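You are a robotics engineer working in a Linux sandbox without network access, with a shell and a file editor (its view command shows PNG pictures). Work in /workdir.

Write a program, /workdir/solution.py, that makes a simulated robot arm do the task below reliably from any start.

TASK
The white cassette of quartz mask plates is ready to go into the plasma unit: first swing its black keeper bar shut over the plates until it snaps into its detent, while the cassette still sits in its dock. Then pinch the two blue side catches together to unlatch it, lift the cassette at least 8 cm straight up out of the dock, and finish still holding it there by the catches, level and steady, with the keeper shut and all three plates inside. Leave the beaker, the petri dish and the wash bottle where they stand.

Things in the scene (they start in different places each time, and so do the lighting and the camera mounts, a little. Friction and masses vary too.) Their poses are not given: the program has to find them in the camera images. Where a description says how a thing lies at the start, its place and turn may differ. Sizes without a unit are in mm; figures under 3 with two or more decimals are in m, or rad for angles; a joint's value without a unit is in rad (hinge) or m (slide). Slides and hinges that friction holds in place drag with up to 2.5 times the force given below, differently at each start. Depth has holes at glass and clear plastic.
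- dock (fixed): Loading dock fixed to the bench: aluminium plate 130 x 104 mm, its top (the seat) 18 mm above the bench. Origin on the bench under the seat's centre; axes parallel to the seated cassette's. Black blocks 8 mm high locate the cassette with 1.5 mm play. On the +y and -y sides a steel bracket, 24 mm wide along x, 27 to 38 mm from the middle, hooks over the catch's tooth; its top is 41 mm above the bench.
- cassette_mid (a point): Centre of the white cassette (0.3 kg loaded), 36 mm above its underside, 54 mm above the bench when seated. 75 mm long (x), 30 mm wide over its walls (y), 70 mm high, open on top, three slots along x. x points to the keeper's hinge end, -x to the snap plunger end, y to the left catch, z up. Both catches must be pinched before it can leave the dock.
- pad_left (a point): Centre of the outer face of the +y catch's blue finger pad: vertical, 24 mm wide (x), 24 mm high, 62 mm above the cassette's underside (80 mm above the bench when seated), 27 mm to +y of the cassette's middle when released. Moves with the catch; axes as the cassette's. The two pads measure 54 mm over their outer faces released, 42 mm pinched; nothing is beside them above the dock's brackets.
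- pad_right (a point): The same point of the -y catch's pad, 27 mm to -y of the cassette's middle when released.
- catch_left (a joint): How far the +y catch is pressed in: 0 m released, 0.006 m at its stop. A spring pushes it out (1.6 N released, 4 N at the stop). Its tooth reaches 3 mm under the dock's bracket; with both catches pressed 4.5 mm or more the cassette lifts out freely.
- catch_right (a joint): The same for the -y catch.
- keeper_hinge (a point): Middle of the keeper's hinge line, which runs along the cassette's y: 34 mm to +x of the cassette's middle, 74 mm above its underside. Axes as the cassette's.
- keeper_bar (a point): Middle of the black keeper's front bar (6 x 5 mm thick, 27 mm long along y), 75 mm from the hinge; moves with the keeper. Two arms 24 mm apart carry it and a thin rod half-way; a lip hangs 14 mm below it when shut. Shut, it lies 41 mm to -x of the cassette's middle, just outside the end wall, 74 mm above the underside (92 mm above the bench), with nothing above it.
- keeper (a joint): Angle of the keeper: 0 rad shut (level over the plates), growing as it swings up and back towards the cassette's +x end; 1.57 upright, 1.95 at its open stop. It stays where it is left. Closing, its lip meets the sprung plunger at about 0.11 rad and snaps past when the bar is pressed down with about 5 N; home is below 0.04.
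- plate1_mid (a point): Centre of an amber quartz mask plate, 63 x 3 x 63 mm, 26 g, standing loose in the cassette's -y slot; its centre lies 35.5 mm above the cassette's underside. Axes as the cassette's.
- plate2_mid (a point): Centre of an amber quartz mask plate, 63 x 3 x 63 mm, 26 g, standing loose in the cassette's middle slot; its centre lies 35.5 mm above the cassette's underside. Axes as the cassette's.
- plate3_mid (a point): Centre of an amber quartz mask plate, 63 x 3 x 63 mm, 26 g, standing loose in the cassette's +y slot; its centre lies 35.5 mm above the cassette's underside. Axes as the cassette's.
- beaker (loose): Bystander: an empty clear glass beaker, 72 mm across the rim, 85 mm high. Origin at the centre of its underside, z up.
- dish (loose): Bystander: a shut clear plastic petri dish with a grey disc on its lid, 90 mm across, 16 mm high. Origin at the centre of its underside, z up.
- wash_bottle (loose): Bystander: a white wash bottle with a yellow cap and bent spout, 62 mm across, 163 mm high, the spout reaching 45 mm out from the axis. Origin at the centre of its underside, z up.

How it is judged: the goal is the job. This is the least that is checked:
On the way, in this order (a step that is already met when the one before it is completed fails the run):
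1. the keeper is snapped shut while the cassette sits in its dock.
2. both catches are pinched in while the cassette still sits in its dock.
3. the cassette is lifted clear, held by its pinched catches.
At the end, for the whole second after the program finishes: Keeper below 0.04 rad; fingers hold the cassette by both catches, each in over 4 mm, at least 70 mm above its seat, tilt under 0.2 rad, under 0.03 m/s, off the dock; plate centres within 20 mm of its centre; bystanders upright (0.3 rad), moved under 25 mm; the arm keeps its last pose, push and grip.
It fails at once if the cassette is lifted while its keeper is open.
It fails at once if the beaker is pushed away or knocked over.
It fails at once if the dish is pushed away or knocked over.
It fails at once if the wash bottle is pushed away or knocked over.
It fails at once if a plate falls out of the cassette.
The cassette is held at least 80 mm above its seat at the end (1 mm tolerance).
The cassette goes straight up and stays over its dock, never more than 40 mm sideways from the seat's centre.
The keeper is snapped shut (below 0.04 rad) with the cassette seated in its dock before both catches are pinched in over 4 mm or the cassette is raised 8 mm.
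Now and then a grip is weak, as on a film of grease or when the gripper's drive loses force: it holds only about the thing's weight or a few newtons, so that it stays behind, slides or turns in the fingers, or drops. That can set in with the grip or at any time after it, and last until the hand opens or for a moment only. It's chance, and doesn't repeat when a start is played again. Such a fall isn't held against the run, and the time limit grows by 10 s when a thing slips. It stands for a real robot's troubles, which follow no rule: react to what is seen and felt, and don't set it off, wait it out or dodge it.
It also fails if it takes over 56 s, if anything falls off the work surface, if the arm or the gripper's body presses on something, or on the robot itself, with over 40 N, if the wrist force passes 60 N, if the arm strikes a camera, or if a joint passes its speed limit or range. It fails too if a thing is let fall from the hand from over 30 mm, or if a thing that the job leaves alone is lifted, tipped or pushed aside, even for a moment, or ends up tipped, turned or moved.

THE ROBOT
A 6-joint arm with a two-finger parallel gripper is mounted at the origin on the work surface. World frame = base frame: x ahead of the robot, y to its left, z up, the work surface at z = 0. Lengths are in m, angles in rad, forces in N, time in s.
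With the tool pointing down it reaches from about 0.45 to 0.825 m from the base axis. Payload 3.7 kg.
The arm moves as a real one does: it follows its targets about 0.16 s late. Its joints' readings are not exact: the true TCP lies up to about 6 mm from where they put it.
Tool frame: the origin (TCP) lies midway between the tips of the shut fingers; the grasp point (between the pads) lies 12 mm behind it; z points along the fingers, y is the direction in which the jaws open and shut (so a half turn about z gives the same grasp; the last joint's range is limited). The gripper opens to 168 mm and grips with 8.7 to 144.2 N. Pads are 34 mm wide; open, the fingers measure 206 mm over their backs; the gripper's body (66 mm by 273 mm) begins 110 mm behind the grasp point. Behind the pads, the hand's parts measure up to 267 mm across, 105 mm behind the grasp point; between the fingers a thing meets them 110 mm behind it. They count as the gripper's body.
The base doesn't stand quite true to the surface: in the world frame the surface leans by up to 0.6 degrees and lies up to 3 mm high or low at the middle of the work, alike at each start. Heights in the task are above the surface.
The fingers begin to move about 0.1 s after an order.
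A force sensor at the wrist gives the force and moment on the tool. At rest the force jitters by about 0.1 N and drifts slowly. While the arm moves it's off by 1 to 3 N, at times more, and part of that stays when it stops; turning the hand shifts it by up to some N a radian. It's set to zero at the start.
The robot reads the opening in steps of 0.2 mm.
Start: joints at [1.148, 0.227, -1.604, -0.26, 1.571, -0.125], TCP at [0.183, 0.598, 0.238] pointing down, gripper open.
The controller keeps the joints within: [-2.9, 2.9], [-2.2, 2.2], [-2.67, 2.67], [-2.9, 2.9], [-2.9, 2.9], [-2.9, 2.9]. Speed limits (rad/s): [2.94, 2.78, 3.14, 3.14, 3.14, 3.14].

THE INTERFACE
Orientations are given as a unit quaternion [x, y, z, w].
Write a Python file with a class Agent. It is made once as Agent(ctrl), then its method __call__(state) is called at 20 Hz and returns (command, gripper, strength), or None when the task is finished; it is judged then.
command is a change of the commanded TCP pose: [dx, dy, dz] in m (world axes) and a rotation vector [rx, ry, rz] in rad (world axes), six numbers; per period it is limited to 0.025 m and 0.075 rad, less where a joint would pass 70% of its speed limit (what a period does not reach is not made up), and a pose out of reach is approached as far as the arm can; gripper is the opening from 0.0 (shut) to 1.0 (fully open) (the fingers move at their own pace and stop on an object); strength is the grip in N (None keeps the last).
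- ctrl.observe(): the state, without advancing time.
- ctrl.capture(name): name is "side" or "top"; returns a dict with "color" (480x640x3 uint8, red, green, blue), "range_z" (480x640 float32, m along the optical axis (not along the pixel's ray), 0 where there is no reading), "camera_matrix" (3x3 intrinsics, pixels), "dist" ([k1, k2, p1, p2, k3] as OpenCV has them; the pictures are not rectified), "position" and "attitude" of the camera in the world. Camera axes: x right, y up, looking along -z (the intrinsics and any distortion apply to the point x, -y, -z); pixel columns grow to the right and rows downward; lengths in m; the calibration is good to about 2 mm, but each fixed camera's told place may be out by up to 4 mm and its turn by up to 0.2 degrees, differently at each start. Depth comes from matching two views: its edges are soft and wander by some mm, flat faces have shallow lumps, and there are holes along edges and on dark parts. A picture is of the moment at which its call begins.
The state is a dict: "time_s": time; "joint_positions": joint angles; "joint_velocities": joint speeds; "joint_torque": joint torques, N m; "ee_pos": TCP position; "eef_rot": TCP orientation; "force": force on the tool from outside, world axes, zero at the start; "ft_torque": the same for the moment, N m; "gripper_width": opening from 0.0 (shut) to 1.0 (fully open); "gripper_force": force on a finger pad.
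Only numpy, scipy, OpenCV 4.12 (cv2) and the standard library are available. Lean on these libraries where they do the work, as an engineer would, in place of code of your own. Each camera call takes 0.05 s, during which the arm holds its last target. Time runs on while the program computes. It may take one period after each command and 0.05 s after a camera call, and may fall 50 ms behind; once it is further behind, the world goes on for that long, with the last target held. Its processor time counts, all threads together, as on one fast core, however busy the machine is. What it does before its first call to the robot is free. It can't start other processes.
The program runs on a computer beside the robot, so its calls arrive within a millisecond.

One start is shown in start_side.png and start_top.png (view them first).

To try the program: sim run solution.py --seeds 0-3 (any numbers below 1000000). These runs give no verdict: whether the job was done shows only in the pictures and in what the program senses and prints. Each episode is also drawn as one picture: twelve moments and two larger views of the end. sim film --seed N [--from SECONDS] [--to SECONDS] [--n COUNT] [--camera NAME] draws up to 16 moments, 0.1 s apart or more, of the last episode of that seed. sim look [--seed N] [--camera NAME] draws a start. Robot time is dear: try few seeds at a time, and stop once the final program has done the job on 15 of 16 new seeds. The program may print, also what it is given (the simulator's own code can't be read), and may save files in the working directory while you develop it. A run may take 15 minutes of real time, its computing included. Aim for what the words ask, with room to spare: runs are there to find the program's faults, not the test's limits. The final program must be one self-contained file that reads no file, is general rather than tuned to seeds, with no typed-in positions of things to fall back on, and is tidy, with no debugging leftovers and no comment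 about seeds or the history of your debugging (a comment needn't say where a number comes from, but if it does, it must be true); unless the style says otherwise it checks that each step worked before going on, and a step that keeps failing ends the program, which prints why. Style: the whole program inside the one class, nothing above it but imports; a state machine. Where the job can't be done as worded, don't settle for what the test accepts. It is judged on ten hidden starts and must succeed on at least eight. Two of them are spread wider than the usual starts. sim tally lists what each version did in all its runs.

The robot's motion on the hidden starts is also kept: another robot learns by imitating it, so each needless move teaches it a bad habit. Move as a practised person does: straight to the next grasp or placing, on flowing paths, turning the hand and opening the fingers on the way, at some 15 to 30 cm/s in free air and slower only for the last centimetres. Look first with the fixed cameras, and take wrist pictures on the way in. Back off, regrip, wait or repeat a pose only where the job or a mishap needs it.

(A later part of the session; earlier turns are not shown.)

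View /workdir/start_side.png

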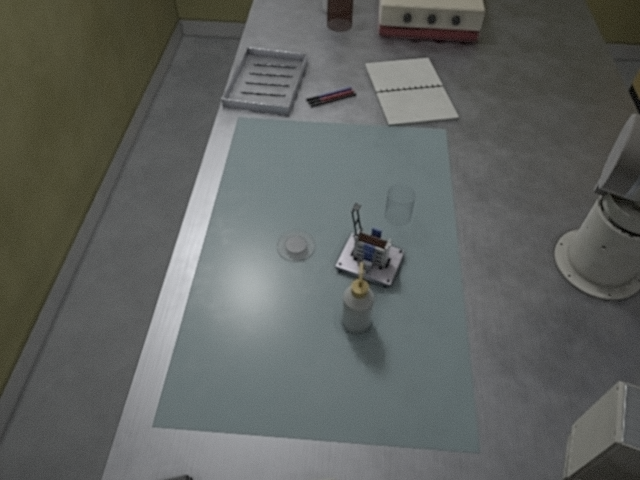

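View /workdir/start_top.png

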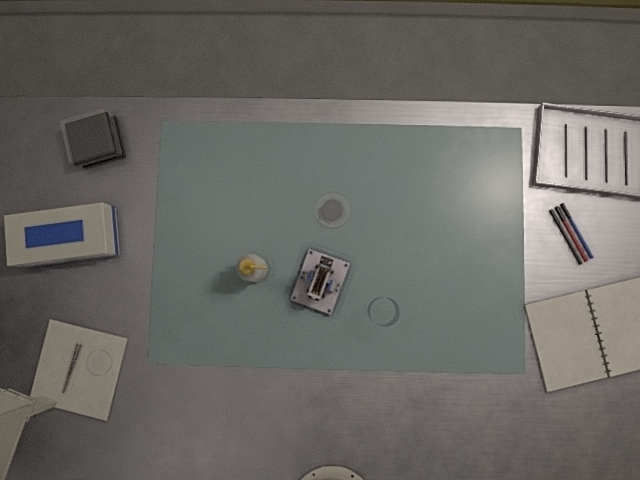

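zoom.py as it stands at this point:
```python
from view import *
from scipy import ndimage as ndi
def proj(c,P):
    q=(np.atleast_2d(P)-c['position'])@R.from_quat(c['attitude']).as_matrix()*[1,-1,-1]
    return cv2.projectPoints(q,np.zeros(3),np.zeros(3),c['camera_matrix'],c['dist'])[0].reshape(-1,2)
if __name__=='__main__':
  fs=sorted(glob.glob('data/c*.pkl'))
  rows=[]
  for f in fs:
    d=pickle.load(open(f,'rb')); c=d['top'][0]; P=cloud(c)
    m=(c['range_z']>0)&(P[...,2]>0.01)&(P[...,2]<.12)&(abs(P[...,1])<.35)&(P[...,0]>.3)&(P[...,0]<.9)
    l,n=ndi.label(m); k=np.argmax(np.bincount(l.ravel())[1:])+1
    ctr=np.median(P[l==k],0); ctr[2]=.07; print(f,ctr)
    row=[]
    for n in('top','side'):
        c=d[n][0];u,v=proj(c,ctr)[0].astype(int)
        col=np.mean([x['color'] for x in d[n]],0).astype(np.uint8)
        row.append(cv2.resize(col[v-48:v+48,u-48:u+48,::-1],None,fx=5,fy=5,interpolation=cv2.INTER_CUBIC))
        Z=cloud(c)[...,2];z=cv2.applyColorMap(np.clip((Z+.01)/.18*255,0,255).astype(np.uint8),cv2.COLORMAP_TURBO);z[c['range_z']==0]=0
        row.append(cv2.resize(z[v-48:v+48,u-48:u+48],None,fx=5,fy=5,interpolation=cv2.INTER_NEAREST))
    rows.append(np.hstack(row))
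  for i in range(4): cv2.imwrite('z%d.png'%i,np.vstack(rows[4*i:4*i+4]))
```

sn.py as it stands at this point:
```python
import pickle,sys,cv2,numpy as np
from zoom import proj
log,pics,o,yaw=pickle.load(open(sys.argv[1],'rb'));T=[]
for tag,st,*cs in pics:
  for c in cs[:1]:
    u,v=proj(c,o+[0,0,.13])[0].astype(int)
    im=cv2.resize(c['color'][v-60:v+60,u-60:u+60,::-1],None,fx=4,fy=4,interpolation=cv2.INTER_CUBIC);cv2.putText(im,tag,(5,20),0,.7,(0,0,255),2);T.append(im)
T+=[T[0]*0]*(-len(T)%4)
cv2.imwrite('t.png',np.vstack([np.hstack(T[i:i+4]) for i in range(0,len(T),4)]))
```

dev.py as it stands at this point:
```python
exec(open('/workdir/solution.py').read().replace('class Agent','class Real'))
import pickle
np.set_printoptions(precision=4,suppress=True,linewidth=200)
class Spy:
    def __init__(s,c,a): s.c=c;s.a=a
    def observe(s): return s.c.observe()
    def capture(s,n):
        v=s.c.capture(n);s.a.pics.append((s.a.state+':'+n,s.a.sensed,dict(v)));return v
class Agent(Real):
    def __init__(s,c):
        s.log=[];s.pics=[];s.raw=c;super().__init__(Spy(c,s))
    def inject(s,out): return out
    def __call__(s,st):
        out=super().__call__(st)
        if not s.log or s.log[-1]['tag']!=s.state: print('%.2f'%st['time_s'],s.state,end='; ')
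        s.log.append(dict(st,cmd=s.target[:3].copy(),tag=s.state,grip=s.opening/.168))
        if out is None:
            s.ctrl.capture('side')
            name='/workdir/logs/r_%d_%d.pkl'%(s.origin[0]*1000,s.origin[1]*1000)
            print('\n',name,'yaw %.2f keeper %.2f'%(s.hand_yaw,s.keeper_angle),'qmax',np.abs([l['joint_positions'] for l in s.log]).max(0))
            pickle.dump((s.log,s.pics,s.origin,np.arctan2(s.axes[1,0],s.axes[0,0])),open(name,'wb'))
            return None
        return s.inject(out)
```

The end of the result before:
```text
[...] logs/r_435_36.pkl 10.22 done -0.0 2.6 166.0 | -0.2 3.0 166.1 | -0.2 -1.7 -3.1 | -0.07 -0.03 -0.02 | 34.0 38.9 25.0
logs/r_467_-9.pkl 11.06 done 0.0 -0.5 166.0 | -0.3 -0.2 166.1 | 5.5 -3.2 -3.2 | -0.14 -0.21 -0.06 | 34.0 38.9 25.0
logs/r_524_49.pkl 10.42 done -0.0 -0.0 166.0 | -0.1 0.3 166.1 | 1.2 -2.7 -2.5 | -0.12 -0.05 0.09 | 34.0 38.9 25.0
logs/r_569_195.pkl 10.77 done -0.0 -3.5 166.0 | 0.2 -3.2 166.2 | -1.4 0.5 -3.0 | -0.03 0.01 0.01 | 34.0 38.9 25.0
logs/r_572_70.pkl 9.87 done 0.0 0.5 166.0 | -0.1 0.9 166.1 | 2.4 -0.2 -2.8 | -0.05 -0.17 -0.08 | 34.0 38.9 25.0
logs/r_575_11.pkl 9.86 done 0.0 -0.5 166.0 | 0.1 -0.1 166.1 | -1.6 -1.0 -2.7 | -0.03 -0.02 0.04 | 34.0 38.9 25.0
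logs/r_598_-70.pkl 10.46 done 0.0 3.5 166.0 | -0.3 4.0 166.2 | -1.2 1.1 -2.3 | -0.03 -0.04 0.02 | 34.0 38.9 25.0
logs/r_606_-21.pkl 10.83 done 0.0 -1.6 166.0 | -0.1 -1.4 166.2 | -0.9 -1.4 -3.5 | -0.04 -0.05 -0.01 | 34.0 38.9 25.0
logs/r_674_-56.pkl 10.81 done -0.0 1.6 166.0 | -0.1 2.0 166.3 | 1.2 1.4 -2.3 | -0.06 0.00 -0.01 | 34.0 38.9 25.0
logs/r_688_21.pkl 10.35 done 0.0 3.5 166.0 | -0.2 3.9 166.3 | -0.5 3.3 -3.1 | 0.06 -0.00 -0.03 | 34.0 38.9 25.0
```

```bash
cd /workdir; cat > e2.py <<'E'
import numpy as np
from scipy.spatial.transform import Rotation as R
np.set_printoptions(precision=4,suppress=True,linewidth=200)
class Agent:
    def __init__(s,c): s.g=s.run()
    def __call__(s,st):
        s.st=st
        try: return np.r_[next(s.g),0,0,0],.3,10
        except StopIteration: return None
    def run(s):
        p=np.array(s.st['ee_pos']);u=np.array([.3,.954,0])
        for r,z in((.45,.238),(.40,.1),(.36,.1),(.32,.1),(.40,.1),(.45,.205),(.8,.205),(.84,.205),(.88,.205),(.78,.205)):
            q=u*r+[0,0,z];n=int(np.linalg.norm(q-p)/.008)+1
            for i in range(n): yield (q-p)/n
            p=q
            for i in range(8): yield np.zeros(3)
            e=s.st['ee_pos'];print(r,z,'->',round(np.hypot(*e[:2]),4),round(e[2],4),s.st['joint_positions'],R.from_quat(s.st['eef_rot']).apply([0,0,1]),s.st['force'])
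E
sim run e2.py --seeds 0
cat > drop.py <<'E'
exec(open('/workdir/dev.py').read().replace('class Agent(Real)','class Dev(Real)'))
class Agent(Dev):
    def lift(s):
        start=s.aim();h=[.04,.07,.1][int(s.origin[0]*1000)%3];print('drop from',h)
        yield from s.follow([(start+[0,0,.02],.05),(start+[0,0,h],.15)])
        for _ in range(6): yield
        s.ctrl.capture('side')
        s.opening=.056
        for _ in range(16): yield
        s.ctrl.capture('side')
        yield from s.follow([(start+[0,0,.14],.15)])
        for _ in range(6): yield
        return 'done'
E
sim run drop.py --seeds 4-7 | grep -v drawn
```

```text
seed 0: ran (12.7 s)
  peaks (forces smoothed over 0.04 s; joint_speed as a share of its limit): {'wrist_N': 4.26, 'joint_speed': 0.63}
  printed:
    0.45 0.238 -> 0.4509 0.2383 [ 1.0925 -0.3114 -2.1186 -0.2357  1.5708 -0.1807] [-0.0003 -0.0006 -1.    ] [-0.1227  0.4841 -0.7035]
    0.4 0.1 -> 0.4009 0.101 [ 1.0701 -0.23   -2.5466 -0.7461  1.5708 -0.203 ] [ 0.0001  0.0003 -1.    ] [-0.2635 -0.0702  0.047 ]
    0.36 0.1 -> 0.3608 0.1004 [ 1.0481 -0.4075 -2.6507 -0.6718  1.5708 -0.225 ] [-0.0003 -0.0004 -1.    ] [-0.2924  0.1125 -0.7573]
    0.32 0.1 -> 0.332 0.1124 [ 1.0306 -0.5946 -2.6692 -0.4874  1.569  -0.2425] [-0.0069 -0.015  -0.9999] [ 0.2353  0.0131 -0.3571]
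    0.4 0.1 -> 0.4098 0.1113 [ 1.0755 -0.2213 -2.4816 -0.6715  1.5687 -0.1973] [-0.0067 -0.0168 -0.9998] [-0.393  -0.155   0.0867]
    0.45 0.205 -> 0.4605 0.2165 [ 1.0966 -0.2438 -2.1285 -0.2972  1.5696 -0.1763] [-0.0065 -0.0154 -0.9999] [ 0.0161  0.3267 -0.3112]
    0.8 0.205 -> 0.8108 0.2162 [ 1.1697  0.8746 -0.6674  0.046   1.5709 -0.1033] [-0.0068 -0.0158 -0.9999] [-1.1308 -0.3601  0.3842]
    0.84 0.205 -> 0.8478 0.2185 [ 1.1737  1.1468 -0.1506  0.2879  1.5709 -0.0993] [-0.0057 -0.0133 -0.9999] [-0.0046 -0.6496  1.0721]
    0.88 0.205 -> 0.8626 0.2118 [ 1.1746  1.2423 -0.0007  0.3158  1.5728 -0.0984] [ 0.0027  0.0119 -0.9999] [-0.0538 -0.3082  0.1699]
    0.78 0.205 -> 0.7768 0.2104 [ 1.1649  0.7045 -0.9987 -0.1422  1.573  -0.1083] [ 0.0018  0.0099 -0.9999] [-0.1722 -0.0147 -0.6699]
seed 0 drawn, picture: /workdir/pics/film_29_0.png
1 run
seed 4: ran (13.19 s, 0.19 s of it while the program computed)
  peaks (forces smoothed over 0.04 s; joint_speed as a share of its limit): {'wrist_N': 12.87, 'joint_speed': 0.24}
  printed:
    0.00 survey; 0.34 swing; 5.34 snap; snap True 0.10934361899688447 [-0.039   0.0006  0.1016] 5.889060199542655
    6.09 straddle; 7.49 pinch; offset 0.0035463635281514083
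    drop from 0.07
    8.69 lift; 11.84 done; 
     /workdir/logs/r_688_21.pkl yaw -0.51 keeper 1.28 qmax [1.1479 0.6246 1.9181 0.6481 1.5709 0.4516]
seed 5: ran (12.8 s, 0.25 s of it while the program computed)
  peaks (forces smoothed over 0.04 s; joint_speed as a share of its limit): {'wrist_N': 15.05, 'joint_speed': 0.19}
  printed:
    0.00 survey; 0.40 swing; 5.00 snap; snap True 0.10634027236392327 [-0.0388  0.0005  0.0985] 4.741777953677229
    5.70 straddle; 7.10 pinch; offset 0.0005387215807641961
    drop from 0.1
    8.30 lift; 11.45 done; 
     /workdir/logs/r_572_70.pkl yaw -0.26 keeper 1.08 qmax [1.1479 0.3596 2.1239 0.8187 1.5709 0.2681]
seed 6: ran (13.37 s, 0.33 s of it while the program computed)
  peaks (forces smoothed over 0.04 s; joint_speed as a share of its limit): {'wrist_N': 16.68, 'joint_speed': 0.19}
  printed:
    0.00 survey; 0.47 swing; 5.53 snap; snap True 0.10157004199741555 [-0.0387  0.0005  0.0936] 5.206812307109203
    6.28 straddle; 7.67 pinch; offset -0.0
    drop from 0.1
    8.88 lift; 12.03 done; 
     /workdir/logs/r_524_49.pkl yaw -0.15 keeper 1.45 qmax [1.1479 0.2421 2.2898 0.8723 1.5708 0.1251]
seed 7: ran (12.84 s, 0.14 s of it while the program computed)
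  peaks (forces smoothed over 0.04 s; joint_speed as a share of its limit): {'wrist_N': 12.52, 'joint_speed': 0.22}
  printed:
    0.00 survey; 0.29 swing; 5.19 snap; snap True 0.10346806463257492 [-0.039   0.0004  0.0959] 5.7445319326348
    5.74 straddle; 7.14 pinch; offset 0.002606475419592906
    drop from 0.04
    8.34 lift; 11.49 done; 
     /workdir/logs/r_435_36.pkl yaw -0.33 keeper 1.53 qmax [1.1479 0.3336 2.5466 0.9187 1.5708 0.2575]
4 run
```

```bash
cd /workdir; cat > sn.py <<'E'
import pickle,sys,cv2,numpy as np
from zoom import proj,cloud
T=[]
for f in sys.argv[2:]:
 log,pics,o,yaw=pickle.load(open(f,'rb'))
 for tag,st,c in pics[eval('slice(%s)'%sys.argv[1])]:
    u,v=proj(c,o+[0,0,.09])[0].astype(int)
    im=cv2.resize(c['color'][v-55:v+55,u-55:u+55,::-1],None,fx=4,fy=4,interpolation=cv2.INTER_CUBIC);cv2.putText(im,f[7:-4]+' '+tag+' %.1f'%st['time_s'],(5,20),0,.6,(0,0,255),2);T.append(im)
T+=[T[0]*0]*(-len(T)%4)
cv2.imwrite('t.png',np.vstack([np.hstack(T[i:i+4]) for i in range(0,len(T),4)]))
E
mkdir -p drops; cp logs/r_688_21.pkl logs/r_572_70.pkl logs/r_524_49.pkl logs/r_435_36.pkl drops/; python sn.py 1,9 drops/*
```

View /workdir/t.png

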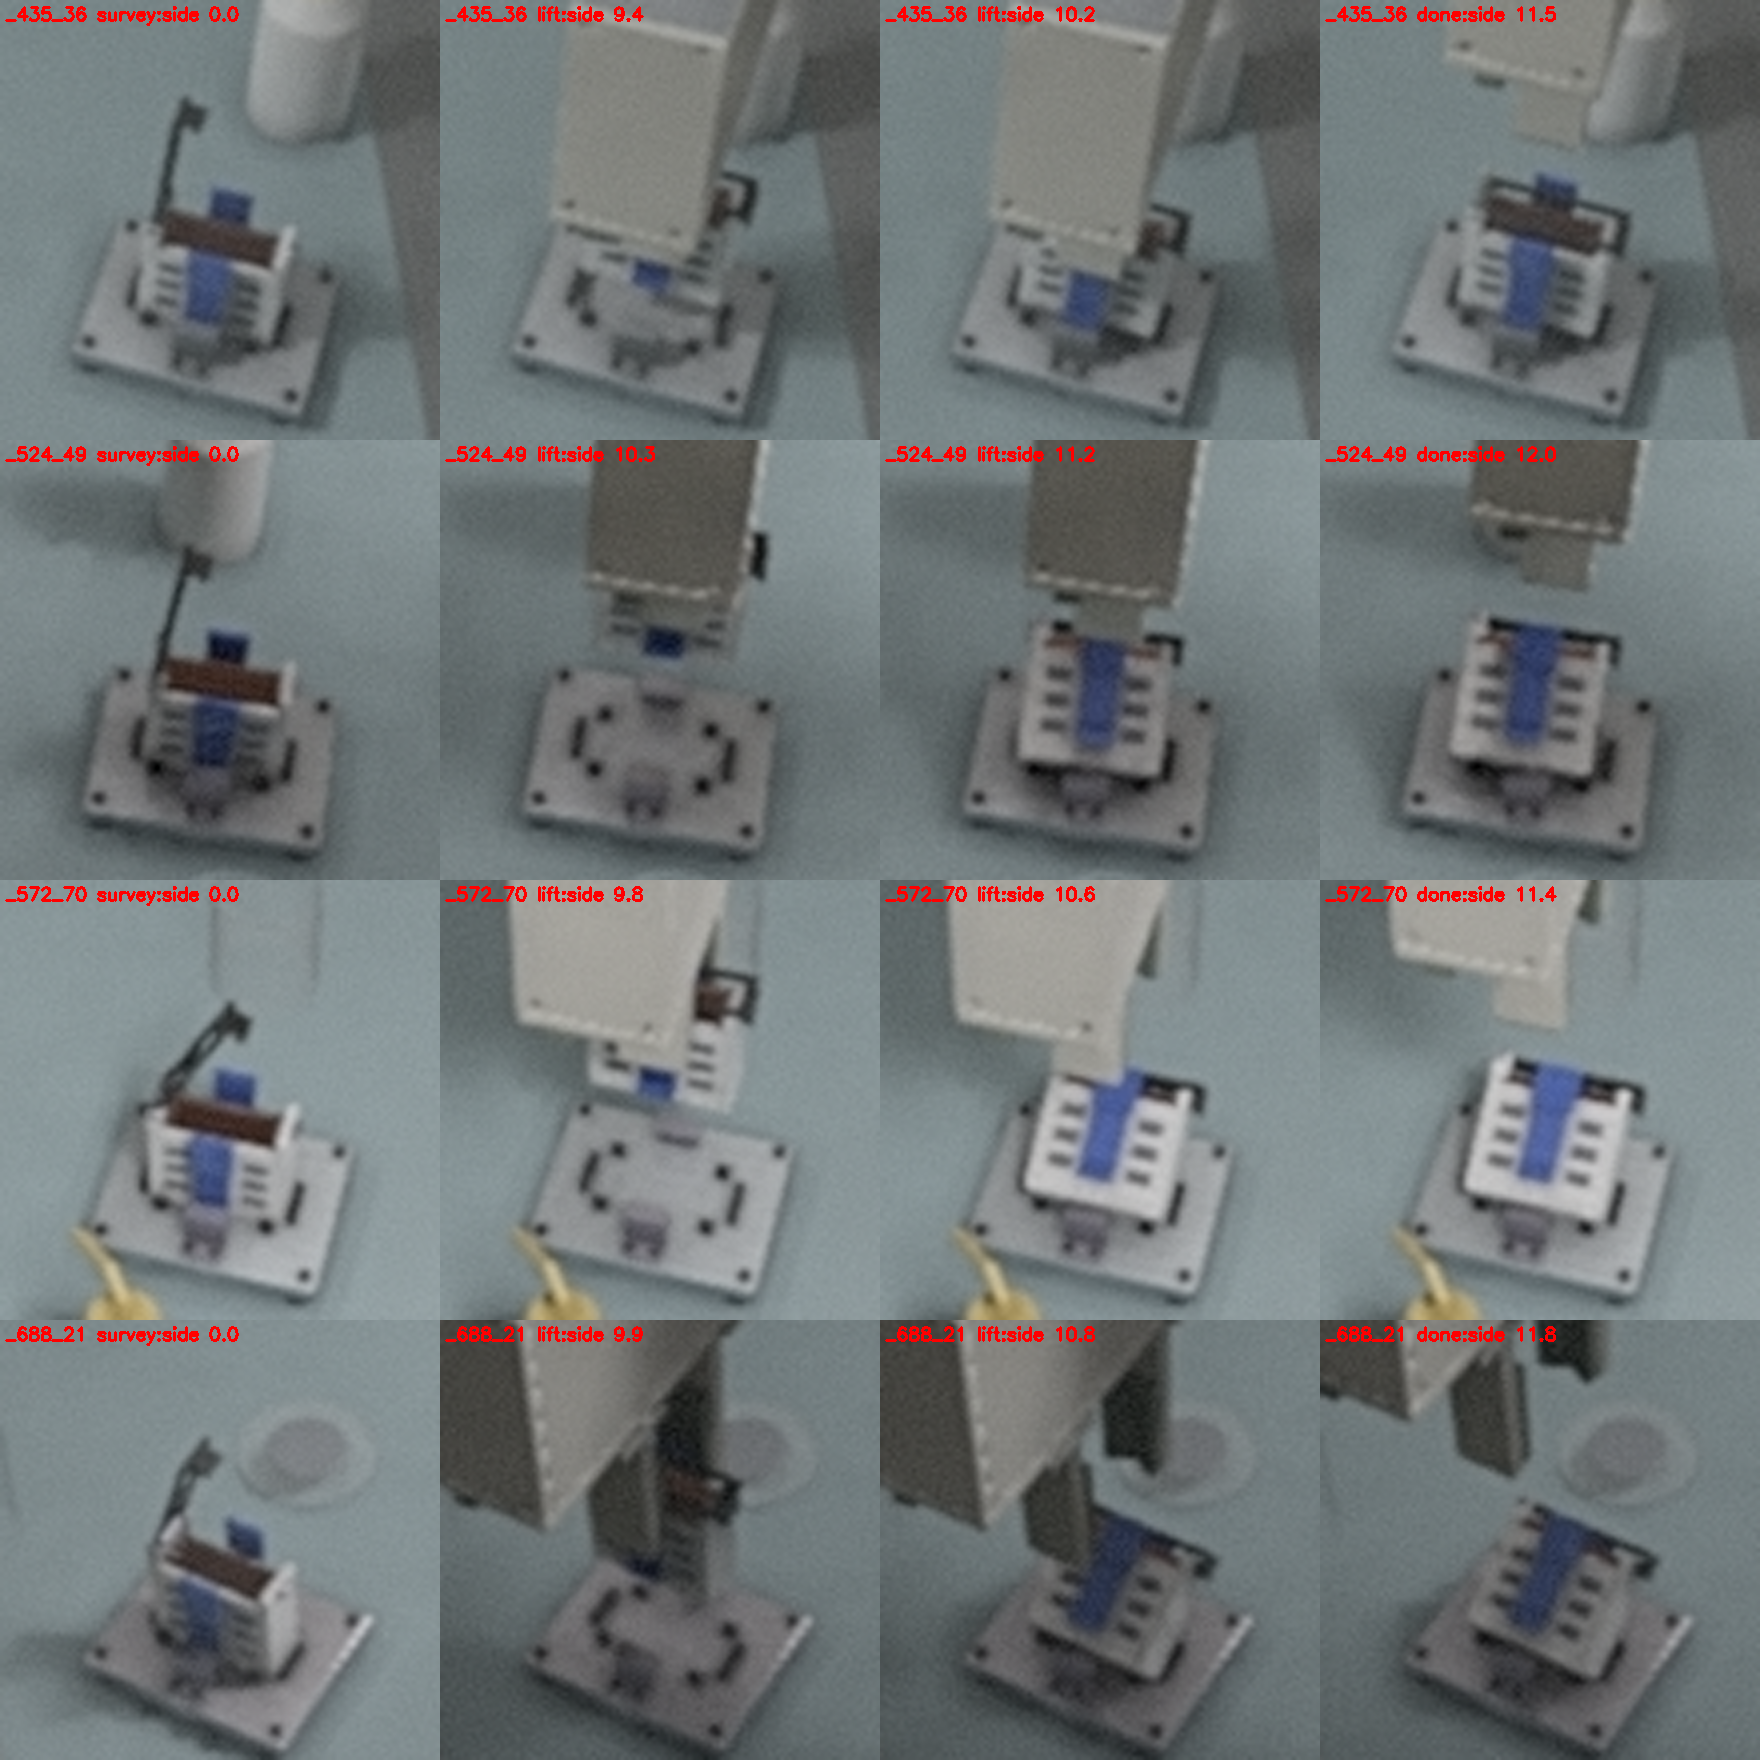

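```bash
cd /workdir; cat > t2.py <<'E'
exec(open('solution.py').read())
import pickle,glob
from zoom import proj,cloud
np.set_printoptions(precision=3,suppress=True,linewidth=200)
class C:
    def capture(s,n): return s.q.pop(0)
def load(f):
    log,pics,o,yaw=pickle.load(open(f,'rb'));a=Agent(C());a.ctrl.q=[p[2] for p in pics[:2]];a.sensed=log[0]
    next(a.survey());return a,log,pics,o
if __name__=='__main__':
  T=[]
  for f in sorted(glob.glob('logs/r_*')):
    a,log,pics,o=load(f)
    sw=[l for l in log if l['tag']=='swing'];t=[l for l in sw if l['gripper_force']>0.03 and l['ee_pos'][2]<.18][0]
    print(f,'entry',a.entry_point(),'first touch',(t['ee_pos']-a.origin)@a.axes,a.keeper_angle)
    tag,st,c=pics[2];rise=(st['ee_pos']-o)[2]-.066
    P=(cloud(c)-a.side_origin)@a.axes;P[c['range_z']==0]=np.nan
    g=np.stack(np.meshgrid(np.arange(60,-60,-.5),np.arange(70,-50,-.5)),-1)/1000
    W=np.stack([g[...,0],0*g[...,0]+.015,g[...,1]+rise+.018],-1)@a.axes.T+a.side_origin
    uv=proj(c,W.reshape(-1,3)).reshape(*g.shape).astype(np.float32)
    im=cv2.remap(c['color'][...,::-1].copy(),uv[...,0],uv[...,1],cv2.INTER_CUBIC)
    Y=cv2.remap(P[...,1].astype(np.float32),uv[...,0],uv[...,1],cv2.INTER_NEAREST)
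    z=cv2.applyColorMap(np.clip(np.nan_to_num(Y+.025)/.08*255,0,255).astype(np.uint8),cv2.COLORMAP_TURBO);z[np.isnan(Y)]=0
    for i in(im,z): cv2.rectangle(i,(45,0),(195,140),(0,0,255),1)
    T+=[im,z]
  T+=[T[0]*0]*(-len(T)%6)
  cv2.imwrite('t.png',np.vstack([np.hstack(T[i:i+6]) for i in range(0,len(T),6)]))
E
python t2.py
```

View /workdir/t.png

```text
logs/r_425_101.pkl entry [0.051 0.   ] first touch [0.036 0.001 0.15 ] 1.2500000000000009
logs/r_435_36.pkl entry [0.067 0.   ] first touch [ 0.05  -0.001  0.149] 1.5250000000000008
logs/r_467_-9.pkl entry [0.076 0.   ] first touch [ 0.059 -0.001  0.15 ] 1.6500000000000012
logs/r_524_49.pkl entry [0.063 0.   ] first touch [ 0.044 -0.001  0.149] 1.450000000000001
logs/r_569_195.pkl entry [0.094 0.   ] first touch [0.08  0.001 0.149] 1.9000000000000012
logs/r_572_70.pkl entry [0.04 0.  ] first touch [ 0.027 -0.001  0.15 ] 1.0750000000000006
logs/r_575_11.pkl entry [0.044 0.   ] first touch [0.031 0.001 0.15 ] 1.1500000000000008
logs/r_598_-70.pkl entry [0.046 0.   ] first touch [ 0.032 -0.001  0.15 ] 1.1750000000000007
logs/r_606_-21.pkl entry [0.049 0.   ] first touch [ 0.028 -0.001  0.149] 1.2250000000000008
logs/r_674_-56.pkl entry [0.078 0.   ] first touch [ 0.06  -0.001  0.149] 1.6750000000000012
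logs/r_688_21.pkl entry [0.052 0.   ] first touch [ 0.035 -0.001  0.149] 1.2750000000000008
```

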